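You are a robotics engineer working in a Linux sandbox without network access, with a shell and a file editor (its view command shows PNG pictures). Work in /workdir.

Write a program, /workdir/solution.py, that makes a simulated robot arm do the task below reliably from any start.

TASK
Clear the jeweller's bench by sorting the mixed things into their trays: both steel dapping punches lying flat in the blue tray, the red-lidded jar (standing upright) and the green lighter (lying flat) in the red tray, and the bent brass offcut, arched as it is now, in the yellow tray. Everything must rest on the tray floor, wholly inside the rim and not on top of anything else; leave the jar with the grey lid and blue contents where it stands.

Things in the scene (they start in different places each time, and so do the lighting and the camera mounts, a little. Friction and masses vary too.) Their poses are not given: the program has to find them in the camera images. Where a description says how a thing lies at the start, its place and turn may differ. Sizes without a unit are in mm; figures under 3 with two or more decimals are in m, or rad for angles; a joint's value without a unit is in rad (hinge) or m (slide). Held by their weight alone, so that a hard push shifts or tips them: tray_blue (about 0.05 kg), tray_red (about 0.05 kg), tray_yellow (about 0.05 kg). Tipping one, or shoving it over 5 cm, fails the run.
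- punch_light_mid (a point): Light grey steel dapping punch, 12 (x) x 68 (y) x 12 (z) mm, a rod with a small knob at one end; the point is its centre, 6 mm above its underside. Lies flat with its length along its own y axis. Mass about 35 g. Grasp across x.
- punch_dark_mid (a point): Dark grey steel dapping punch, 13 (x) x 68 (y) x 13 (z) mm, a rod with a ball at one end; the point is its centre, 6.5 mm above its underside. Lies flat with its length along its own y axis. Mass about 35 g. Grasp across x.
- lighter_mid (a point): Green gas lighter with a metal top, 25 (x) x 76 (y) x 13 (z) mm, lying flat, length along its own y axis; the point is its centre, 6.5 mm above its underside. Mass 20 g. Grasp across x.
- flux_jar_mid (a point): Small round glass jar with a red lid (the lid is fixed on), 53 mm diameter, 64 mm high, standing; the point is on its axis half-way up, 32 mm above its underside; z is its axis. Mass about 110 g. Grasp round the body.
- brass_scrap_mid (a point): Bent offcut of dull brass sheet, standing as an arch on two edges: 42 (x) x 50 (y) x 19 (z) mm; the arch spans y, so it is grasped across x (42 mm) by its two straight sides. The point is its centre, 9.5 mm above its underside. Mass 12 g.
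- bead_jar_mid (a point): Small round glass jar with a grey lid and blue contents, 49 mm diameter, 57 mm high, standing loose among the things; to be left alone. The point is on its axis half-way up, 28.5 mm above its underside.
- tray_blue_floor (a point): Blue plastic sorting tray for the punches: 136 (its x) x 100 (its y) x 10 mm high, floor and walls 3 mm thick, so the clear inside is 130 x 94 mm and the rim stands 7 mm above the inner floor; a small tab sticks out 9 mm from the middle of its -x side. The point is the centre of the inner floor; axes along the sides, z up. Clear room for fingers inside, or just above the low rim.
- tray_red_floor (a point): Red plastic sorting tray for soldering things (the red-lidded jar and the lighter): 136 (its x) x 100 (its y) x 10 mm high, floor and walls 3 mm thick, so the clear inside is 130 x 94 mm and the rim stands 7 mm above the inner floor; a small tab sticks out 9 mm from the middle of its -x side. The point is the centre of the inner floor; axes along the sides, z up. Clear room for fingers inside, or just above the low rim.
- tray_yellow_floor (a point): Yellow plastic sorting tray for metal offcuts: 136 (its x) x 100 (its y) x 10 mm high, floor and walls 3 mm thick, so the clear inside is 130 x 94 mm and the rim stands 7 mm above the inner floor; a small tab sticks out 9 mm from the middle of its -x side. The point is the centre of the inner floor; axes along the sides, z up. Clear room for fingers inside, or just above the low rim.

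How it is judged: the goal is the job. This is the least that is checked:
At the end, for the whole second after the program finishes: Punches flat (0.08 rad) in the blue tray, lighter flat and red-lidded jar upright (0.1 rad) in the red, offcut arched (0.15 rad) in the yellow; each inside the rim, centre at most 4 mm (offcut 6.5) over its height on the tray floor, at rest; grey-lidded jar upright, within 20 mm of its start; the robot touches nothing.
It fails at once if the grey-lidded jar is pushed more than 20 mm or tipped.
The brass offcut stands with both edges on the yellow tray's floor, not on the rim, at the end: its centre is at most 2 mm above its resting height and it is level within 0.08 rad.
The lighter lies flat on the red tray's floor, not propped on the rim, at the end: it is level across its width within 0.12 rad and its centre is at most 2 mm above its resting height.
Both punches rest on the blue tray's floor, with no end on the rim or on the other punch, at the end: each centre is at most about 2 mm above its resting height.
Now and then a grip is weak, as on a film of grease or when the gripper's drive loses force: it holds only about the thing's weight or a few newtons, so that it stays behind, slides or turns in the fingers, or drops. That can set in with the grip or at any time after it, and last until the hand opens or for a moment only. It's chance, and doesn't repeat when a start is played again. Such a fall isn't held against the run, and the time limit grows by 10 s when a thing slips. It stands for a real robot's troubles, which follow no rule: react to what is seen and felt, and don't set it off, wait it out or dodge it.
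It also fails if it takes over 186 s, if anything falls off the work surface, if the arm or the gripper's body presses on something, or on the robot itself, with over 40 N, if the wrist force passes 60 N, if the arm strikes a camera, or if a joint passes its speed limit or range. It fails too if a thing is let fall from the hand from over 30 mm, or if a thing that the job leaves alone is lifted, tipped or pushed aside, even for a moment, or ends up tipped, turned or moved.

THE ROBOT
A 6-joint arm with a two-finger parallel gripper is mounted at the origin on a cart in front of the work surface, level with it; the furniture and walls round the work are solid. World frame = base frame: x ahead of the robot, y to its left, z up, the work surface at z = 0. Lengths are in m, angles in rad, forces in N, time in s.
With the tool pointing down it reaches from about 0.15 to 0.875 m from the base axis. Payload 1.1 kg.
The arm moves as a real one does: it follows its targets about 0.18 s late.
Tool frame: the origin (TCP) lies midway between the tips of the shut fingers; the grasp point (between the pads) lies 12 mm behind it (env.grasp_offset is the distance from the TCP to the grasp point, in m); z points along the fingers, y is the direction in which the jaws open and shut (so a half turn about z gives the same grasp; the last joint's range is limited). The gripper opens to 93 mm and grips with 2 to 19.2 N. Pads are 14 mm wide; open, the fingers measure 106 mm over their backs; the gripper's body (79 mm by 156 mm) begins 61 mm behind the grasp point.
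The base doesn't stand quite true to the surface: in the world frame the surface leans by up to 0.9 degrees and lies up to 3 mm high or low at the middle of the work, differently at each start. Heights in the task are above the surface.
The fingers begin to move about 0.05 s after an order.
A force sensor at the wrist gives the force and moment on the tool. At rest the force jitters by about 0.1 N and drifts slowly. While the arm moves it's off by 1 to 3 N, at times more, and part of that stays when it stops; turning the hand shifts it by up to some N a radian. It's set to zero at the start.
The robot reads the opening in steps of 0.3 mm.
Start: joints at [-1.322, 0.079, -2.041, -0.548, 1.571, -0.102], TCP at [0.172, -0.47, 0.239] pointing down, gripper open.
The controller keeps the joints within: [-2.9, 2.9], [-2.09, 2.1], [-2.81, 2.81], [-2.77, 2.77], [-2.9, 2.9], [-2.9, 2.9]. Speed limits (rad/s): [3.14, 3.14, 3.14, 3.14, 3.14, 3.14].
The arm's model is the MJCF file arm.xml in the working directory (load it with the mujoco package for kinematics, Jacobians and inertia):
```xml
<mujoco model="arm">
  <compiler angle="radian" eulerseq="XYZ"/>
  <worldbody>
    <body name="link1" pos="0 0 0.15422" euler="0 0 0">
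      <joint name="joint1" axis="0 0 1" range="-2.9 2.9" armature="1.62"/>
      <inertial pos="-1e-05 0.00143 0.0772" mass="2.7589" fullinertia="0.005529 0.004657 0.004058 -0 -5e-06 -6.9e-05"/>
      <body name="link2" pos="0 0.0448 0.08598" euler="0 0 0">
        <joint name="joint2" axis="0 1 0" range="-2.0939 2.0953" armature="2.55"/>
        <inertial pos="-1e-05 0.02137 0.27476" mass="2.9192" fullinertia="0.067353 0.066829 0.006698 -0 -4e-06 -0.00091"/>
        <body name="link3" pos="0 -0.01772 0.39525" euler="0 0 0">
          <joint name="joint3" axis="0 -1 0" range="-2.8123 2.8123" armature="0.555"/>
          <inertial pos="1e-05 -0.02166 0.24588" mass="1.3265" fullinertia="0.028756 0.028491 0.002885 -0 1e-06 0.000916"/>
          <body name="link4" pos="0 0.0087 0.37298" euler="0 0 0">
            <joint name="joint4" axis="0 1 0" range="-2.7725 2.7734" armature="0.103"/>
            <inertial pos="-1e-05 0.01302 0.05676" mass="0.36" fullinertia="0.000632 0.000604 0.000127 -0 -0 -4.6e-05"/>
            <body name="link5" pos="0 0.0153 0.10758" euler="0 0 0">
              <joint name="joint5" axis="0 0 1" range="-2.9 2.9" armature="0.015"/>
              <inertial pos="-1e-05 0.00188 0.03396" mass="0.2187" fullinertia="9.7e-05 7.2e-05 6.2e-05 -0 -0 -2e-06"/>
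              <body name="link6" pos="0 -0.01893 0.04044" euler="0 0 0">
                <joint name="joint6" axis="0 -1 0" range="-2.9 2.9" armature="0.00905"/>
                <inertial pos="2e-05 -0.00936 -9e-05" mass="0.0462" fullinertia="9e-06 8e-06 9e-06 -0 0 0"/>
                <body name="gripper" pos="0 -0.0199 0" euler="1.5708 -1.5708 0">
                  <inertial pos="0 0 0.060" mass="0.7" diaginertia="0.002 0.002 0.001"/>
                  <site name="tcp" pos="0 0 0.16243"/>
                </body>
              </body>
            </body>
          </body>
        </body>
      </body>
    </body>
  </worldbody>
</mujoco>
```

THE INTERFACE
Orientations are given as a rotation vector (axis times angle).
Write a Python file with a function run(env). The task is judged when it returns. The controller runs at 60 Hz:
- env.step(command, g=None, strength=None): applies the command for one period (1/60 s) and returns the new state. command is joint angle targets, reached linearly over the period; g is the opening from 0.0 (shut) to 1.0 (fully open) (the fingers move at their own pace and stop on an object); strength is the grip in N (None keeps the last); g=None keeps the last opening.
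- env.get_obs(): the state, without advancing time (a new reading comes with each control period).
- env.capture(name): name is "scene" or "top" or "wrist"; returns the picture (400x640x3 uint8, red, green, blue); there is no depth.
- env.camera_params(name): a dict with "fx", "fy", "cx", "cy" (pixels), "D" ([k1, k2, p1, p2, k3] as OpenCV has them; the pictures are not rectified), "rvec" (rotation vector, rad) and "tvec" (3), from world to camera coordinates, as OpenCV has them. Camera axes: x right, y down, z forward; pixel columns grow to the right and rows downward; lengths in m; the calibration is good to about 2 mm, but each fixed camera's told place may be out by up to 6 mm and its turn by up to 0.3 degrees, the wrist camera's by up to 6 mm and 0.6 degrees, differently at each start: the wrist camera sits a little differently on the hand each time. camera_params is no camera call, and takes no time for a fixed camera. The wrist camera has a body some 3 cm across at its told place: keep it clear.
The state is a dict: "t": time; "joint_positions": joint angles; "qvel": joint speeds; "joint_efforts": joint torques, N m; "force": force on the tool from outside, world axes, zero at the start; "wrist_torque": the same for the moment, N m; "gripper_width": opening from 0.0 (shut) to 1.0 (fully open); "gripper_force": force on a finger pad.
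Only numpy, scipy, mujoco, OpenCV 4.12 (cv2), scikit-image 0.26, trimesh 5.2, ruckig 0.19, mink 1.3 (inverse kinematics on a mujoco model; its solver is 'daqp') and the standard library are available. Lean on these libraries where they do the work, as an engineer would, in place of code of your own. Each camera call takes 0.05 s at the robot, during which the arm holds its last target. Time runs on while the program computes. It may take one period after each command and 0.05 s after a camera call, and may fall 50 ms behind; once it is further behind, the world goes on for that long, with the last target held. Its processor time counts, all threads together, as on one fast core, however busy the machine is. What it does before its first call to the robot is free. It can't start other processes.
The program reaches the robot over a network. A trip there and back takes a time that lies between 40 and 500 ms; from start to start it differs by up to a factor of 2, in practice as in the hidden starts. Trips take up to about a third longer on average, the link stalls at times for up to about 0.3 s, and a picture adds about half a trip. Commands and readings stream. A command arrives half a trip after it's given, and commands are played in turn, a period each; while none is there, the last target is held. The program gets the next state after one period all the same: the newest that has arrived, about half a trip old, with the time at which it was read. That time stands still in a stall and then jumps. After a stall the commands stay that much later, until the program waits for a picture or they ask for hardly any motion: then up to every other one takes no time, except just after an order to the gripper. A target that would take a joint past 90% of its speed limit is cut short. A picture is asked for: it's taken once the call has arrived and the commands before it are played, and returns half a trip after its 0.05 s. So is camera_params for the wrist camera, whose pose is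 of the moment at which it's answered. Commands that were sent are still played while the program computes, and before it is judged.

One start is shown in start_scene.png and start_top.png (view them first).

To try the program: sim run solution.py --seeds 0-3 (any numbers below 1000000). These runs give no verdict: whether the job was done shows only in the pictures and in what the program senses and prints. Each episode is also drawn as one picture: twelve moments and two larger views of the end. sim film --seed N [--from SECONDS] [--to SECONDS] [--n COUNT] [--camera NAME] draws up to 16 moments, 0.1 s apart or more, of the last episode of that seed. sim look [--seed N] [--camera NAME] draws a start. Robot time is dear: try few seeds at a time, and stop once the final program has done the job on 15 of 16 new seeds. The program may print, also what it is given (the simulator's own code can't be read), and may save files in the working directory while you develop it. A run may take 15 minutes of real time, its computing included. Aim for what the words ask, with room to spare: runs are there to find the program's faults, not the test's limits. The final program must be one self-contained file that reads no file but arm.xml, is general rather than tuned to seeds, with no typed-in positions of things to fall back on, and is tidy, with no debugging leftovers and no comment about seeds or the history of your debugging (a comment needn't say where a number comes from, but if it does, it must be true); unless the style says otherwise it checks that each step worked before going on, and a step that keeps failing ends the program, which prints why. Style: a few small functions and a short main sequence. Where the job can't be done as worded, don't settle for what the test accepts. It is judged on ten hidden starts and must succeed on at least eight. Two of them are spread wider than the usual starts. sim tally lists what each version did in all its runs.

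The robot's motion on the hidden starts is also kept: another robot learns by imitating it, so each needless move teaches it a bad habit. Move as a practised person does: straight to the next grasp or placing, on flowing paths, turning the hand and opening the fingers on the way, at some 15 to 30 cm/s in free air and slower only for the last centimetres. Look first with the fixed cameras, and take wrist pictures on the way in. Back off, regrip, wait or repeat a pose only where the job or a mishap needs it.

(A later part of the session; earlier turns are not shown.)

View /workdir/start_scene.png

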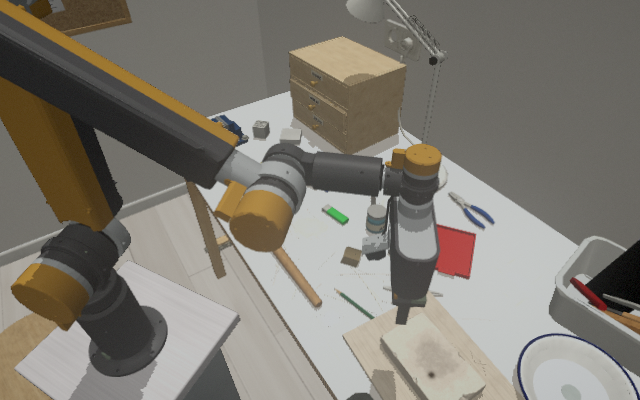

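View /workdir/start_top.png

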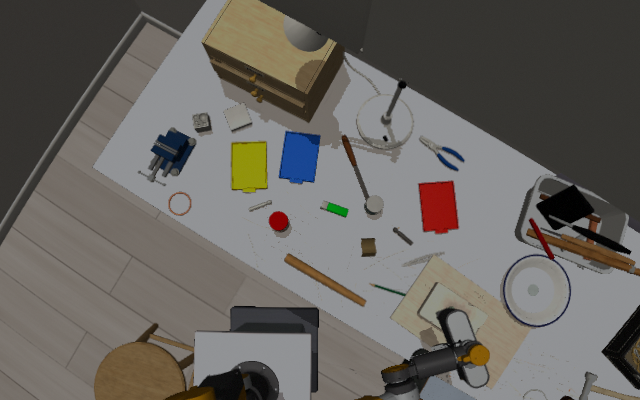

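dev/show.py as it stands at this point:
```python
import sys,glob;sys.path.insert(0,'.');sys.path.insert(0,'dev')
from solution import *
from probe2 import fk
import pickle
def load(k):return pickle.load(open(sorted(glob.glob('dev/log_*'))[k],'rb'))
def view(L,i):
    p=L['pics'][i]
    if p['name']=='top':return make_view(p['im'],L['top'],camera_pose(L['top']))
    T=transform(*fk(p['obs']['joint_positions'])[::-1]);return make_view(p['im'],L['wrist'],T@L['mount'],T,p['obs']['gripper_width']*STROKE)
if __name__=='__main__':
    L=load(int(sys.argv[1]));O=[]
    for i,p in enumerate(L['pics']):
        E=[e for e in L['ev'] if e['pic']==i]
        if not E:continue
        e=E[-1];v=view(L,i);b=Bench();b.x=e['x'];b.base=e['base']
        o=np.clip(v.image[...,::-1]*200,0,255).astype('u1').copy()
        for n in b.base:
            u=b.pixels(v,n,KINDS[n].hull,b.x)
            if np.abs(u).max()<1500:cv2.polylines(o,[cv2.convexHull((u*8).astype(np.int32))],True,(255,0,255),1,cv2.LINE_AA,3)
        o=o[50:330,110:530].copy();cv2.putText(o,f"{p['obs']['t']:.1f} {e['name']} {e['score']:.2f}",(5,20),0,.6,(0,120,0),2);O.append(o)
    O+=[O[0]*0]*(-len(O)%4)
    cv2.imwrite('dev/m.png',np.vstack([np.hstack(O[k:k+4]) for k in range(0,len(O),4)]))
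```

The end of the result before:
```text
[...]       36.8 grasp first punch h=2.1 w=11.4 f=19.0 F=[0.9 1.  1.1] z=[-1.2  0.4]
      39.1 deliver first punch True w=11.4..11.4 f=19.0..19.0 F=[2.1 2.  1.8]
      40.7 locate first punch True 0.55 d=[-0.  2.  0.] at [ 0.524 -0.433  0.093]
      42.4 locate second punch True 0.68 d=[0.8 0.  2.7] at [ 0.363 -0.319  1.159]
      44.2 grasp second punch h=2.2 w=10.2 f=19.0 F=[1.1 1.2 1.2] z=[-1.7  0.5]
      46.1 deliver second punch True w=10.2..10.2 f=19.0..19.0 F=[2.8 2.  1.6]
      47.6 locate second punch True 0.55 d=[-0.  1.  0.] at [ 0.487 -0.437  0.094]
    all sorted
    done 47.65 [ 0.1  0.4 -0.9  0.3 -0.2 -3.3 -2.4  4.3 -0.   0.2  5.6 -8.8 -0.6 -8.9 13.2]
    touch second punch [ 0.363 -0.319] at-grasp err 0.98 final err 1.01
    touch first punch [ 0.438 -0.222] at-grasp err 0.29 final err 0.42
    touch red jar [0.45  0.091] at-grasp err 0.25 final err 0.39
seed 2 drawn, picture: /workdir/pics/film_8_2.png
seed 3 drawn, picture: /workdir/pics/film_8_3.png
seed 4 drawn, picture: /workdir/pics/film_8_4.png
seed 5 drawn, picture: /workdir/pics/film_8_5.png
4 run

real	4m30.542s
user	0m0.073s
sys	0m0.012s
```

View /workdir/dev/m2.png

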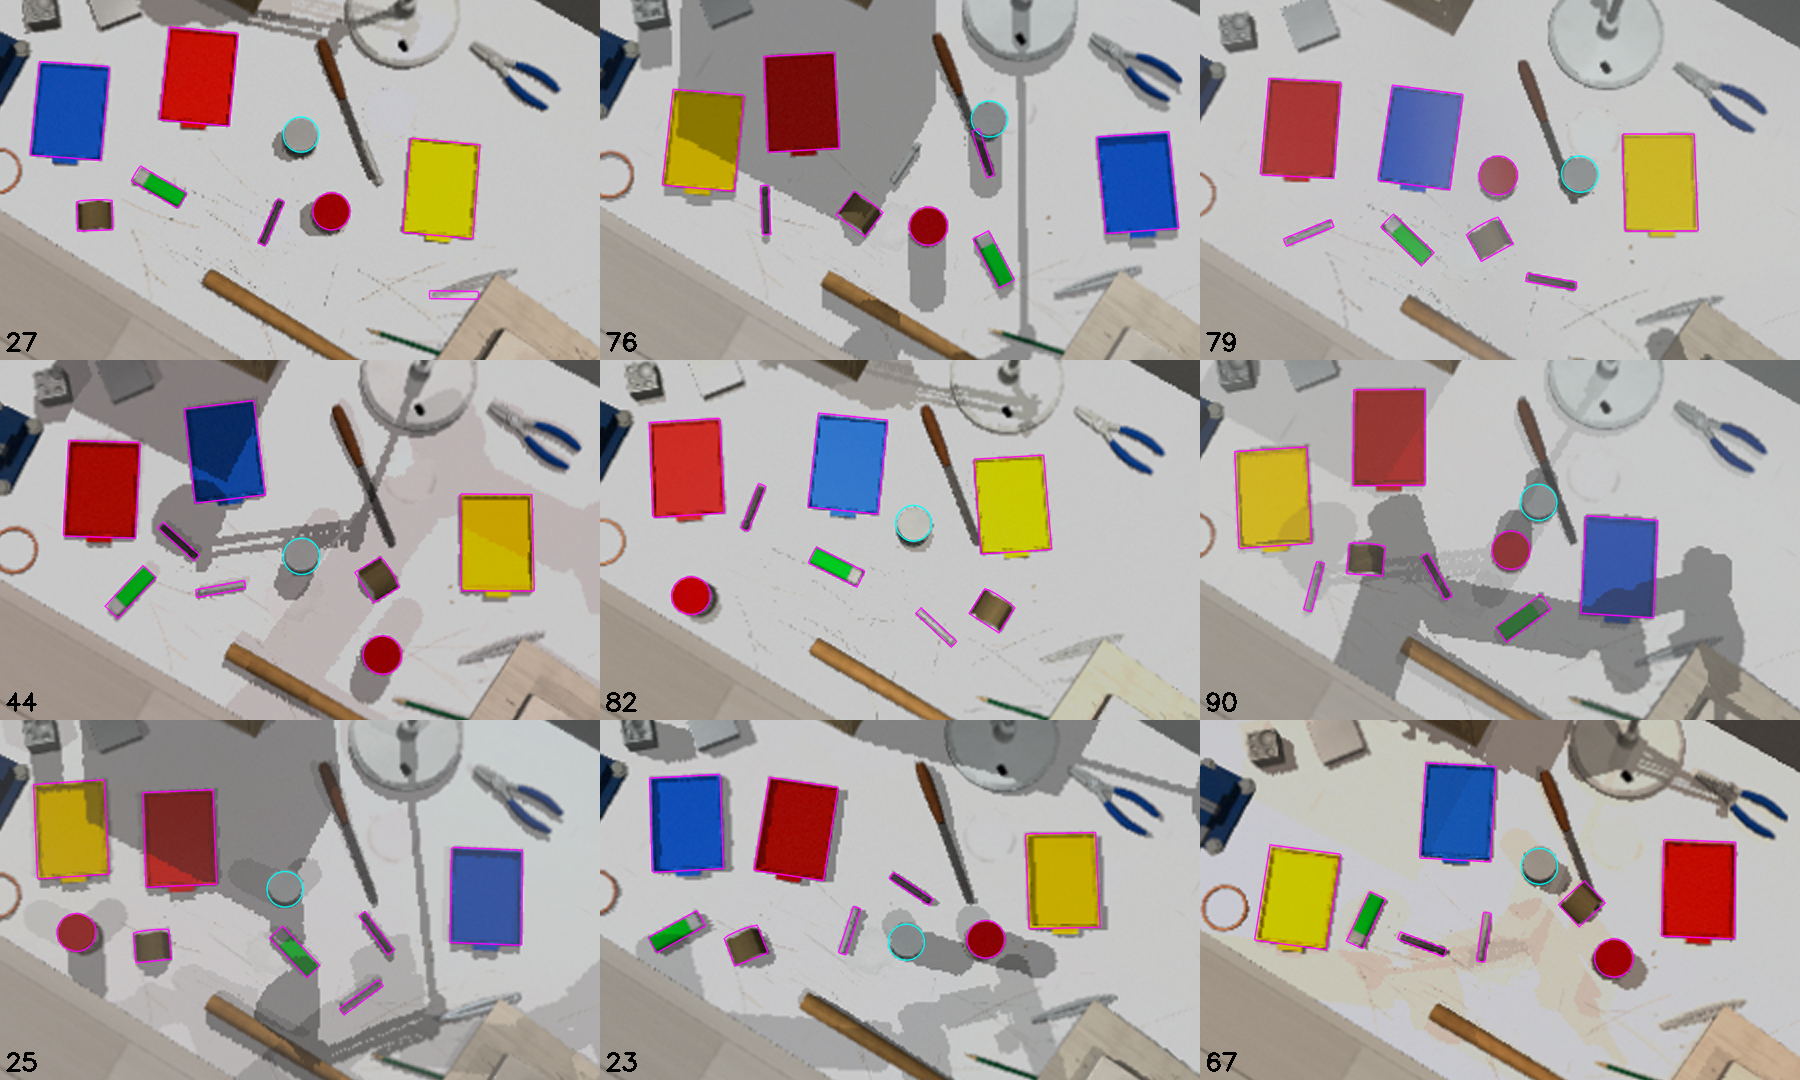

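```bash
cd /workdir; ls dev/log_*; cat > dev/checks.py <<'E'
from show import *
O=[]
for k in map(int,sys.argv[1:]):
    L=load(k)
    for e in L['ev']:
        n=e['name']
        if e['pic']<2 or n not in THINGS or not e['base'].get(n):continue
        v=view(L,e['pic']);b=Bench();b.x=e['x'].copy();b.cov=e['cov'].copy();b.base=dict(e['base']);b.locate(v,n)
        o=np.clip(v.image[...,::-1]*200,0,255).astype('u1')[110:290,200:400];o=cv2.resize(o,None,fx=1.8,fy=1.8,interpolation=cv2.INTER_CUBIC)
        cv2.putText(o,f"{k} {n} {b.last_score:.2f}",(5,20),0,.6,(0,120,0),2);O.append((n[-5:],o));print(n,round(b.last_score,2),end='; ')
O=[o for n,o in sorted(O,key=lambda t:t[0])];O+=[O[0]*0]*(-len(O)%5)
cv2.imwrite('dev/m.png',np.vstack([np.hstack(O[k:k+5]) for k in range(0,len(O),5)]))
E
python dev/checks.py -4 -3 -2 -1
```

View /workdir/dev/m.png

View /workdir/pics/film_8_2.png

```text
dev/log_1799218334_183905.pkl
dev/log_1799218773_180991.pkl
dev/log_1799218781_182363.pkl
dev/log_1799218785_173066.pkl
dev/log_1799218878_181499.pkl
lighter 1.58; offcut 0.72; second punch 0.58; first punch 0.57; red jar 1.07; lighter 1.57; first punch 0.54; red jar 1.04; second punch 0.48; offcut 0.72; lighter 1.55; second punch 0.64; red jar 1.08; offcut 1.35; first punch 0.72; offcut 1.04; lighter 1.5; red jar 0.89; first punch 0.55; second punch 0.55;
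```

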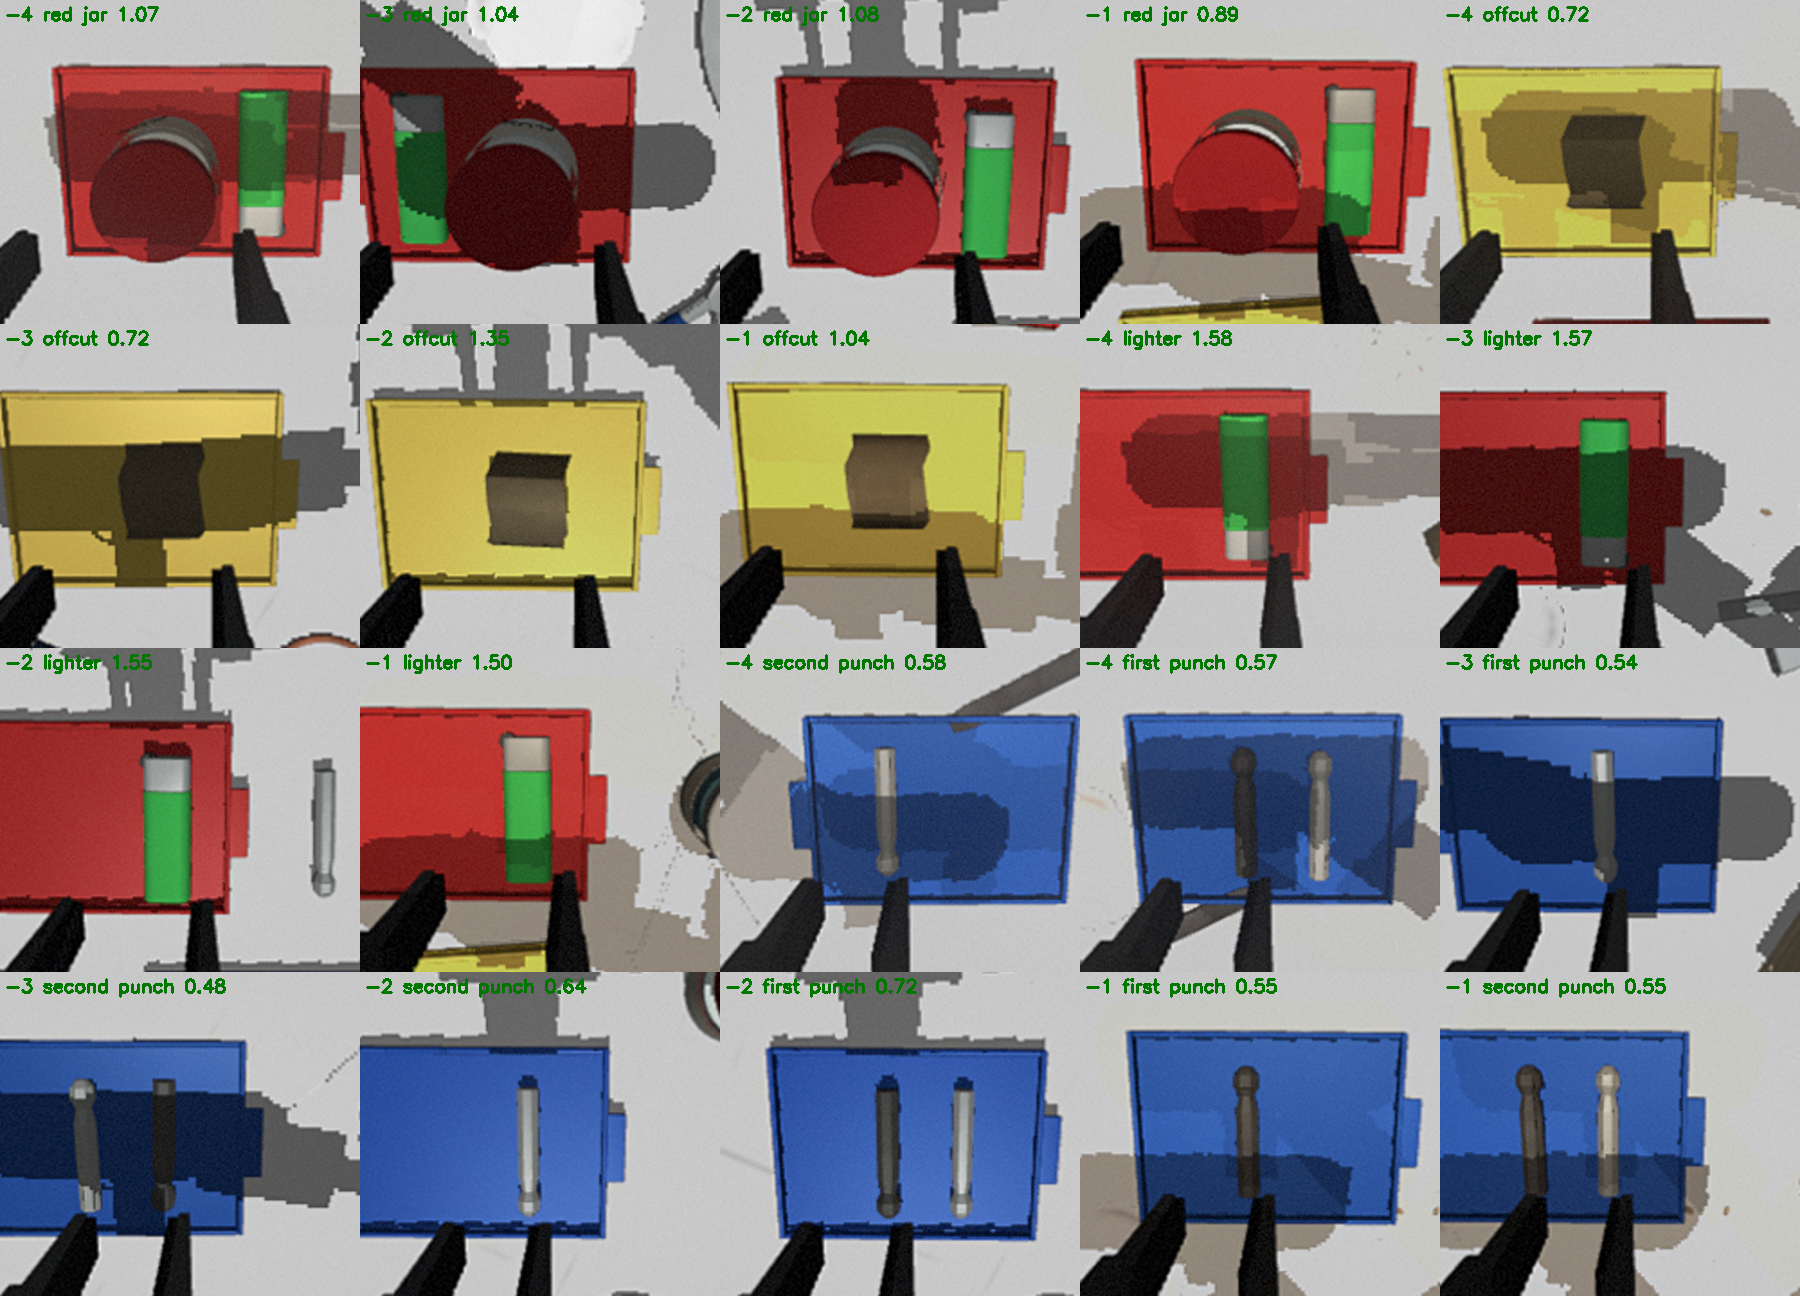

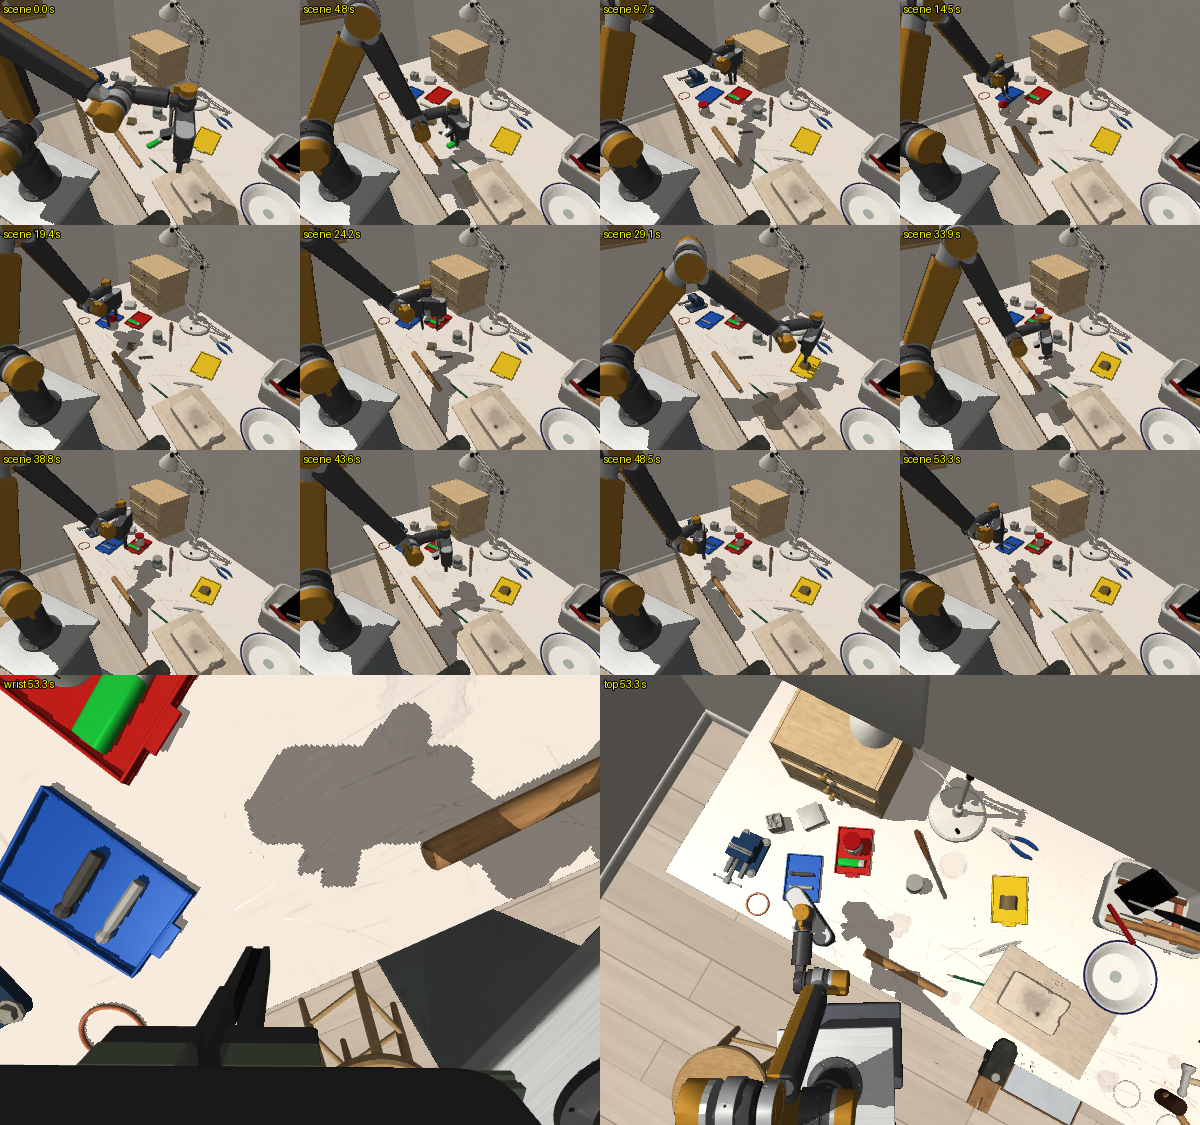

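```bash
cd /workdir; python - <<'E'
import sys;sys.path.insert(0,'dev')
from show import *
np.set_printoptions(precision=2,linewidth=200,suppress=True)
for k in range(-5,0):
    L=load(k)
    for e in L['ev']:
        if e['name']!='offcut':continue
        v=view(L,e['pic']);b=Bench();b.x=e['x'];b.base=e['base']
        h=cv2.cvtColor(v.image+np.float32(.02),cv2.COLOR_RGB2HSV);m=fill(b.pixels(v,'offcut',ARCH*[.75,.85,1],b.x),(400,640))>.9
        s=f"{k} {e['pic']} brass {np.percentile(h[m],[10,50,90],axis=0).T.ravel()}"
        if b.base['offcut']:
            r=(grow(m.astype('f'),18)-grow(m.astype('f'),10))>.5;s+=f" ring {np.percentile(h[r],[10,50,90],axis=0).T.ravel()}"
        print(s)
R=pickle.load(open('dev/det.pkl','rb'));cams=pickle.load(open('dev/lookcams.pkl','rb'))
v=make_view(cv2.imread('dev/looks/0.png')[...,::-1],cams[0],camera_pose(cams[0]));b=Bench();b.x[12]=0
Hm=b.camera(v,b.x)@np.array([[0,-.0007,.92],[-.0007,0,.42],[0,0,0],[0,0,1]])
o=np.clip(cv2.warpPerspective(v.image[...,::-1],Hm,(1500,950),flags=cv2.INTER_CUBIC|cv2.WARP_INVERSE_MAP)*200,0,255).astype('u1').copy()
px=lambda p:(int((.42-p[1])/.0007),int((.92-p[0])/.0007))
for r in R:
    for n in KINDS:
        p=r[1][n]
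        if n in TRAYS:
            cv2.circle(o,px(p),3,(255,0,255),-1);a=turn(p[2])[:,0]*np.sign(np.cos(p[2]));cv2.circle(o,px(p[:2]+a*.092),2,(0,120,255),-1)
        else:cv2.circle(o,px(p),2,(0,0,0) if n!='grey jar' else (255,255,0),-1)
cv2.imwrite('dev/m.png',o)
D=[(round(min(np.linalg.norm(r[1][a][:2]-r[1][c][:2]) for c in THINGS if c!=a),3)) for r in R for a in['grey jar','red jar']];print(sorted(D)[:12])
E
```

View /workdir/dev/m.png

```text
-5 0 brass [39.64 41.53 43.32  0.41  0.43  0.45  0.28  0.47  0.5 ]
-5 2 brass [32.92 38.17 43.05  0.2   0.24  0.28  0.46  0.49  0.52]
-5 3 brass [37.89 41.37 44.88  0.3   0.33  0.36  0.47  0.5   0.52] ring [47.91 50.64 52.04  0.52  0.54  0.57  0.59  1.04  1.06]
-4 0 brass [37.11 38.11 39.05  0.48  0.49  0.51  0.38  0.59  0.65]
-4 4 brass [29.01 35.23 41.67  0.21  0.25  0.28  0.32  0.35  0.38]
-4 5 brass [34.88 40.27 46.27  0.33  0.38  0.44  0.3   0.34  0.38] ring [43.73 45.24 59.13  0.56  0.59  0.62  0.65  0.81  1.02]
-3 0 brass [39.62 41.14 42.59  0.4   0.41  0.43  0.35  0.5   0.57]
-3 10 brass [25.27 40.16 53.82  0.22  0.32  0.46  0.18  0.21  0.23]
-3 11 brass [30.47 39.77 50.51  0.23  0.3   0.4   0.2   0.22  0.23] ring [45.29 46.9  48.19  0.53  0.57  0.63  0.42  0.45  1.13]
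-2 0 brass [35.44 37.23 38.54  0.44  0.45  0.48  0.34  0.44  0.48]
-2 8 brass [34.89 39.7  44.35  0.29  0.33  0.38  0.34  0.43  0.51]
-2 9 brass [34.81 40.02 45.39  0.29  0.32  0.37  0.22  0.48  0.54] ring [48.84 52.12 59.17  0.49  0.55  0.57  1.04  1.06  1.07]
-1 0 brass [35.17 36.57 37.75  0.52  0.53  0.55  0.34  0.6   0.68]
-1 2 brass [32.74 35.42 37.88  0.39  0.41  0.44  0.38  0.53  0.58]
-1 3 brass [33.06 35.38 37.61  0.39  0.41  0.44  0.45  0.53  0.57]
-1 4 brass [32.92 35.46 37.8   0.39  0.41  0.44  0.38  0.53  0.58] ring [43.07 59.22 60.45  0.54  0.55  0.63  0.76  1.02  1.03]
[np.float64(0.04), np.float64(0.05), np.float64(0.059), np.float64(0.06), np.float64(0.061), np.float64(0.062), np.float64(0.063), np.float64(0.063), np.float64(0.063), np.float64(0.064), np.float64(0.064), np.float64(0.065)]
```

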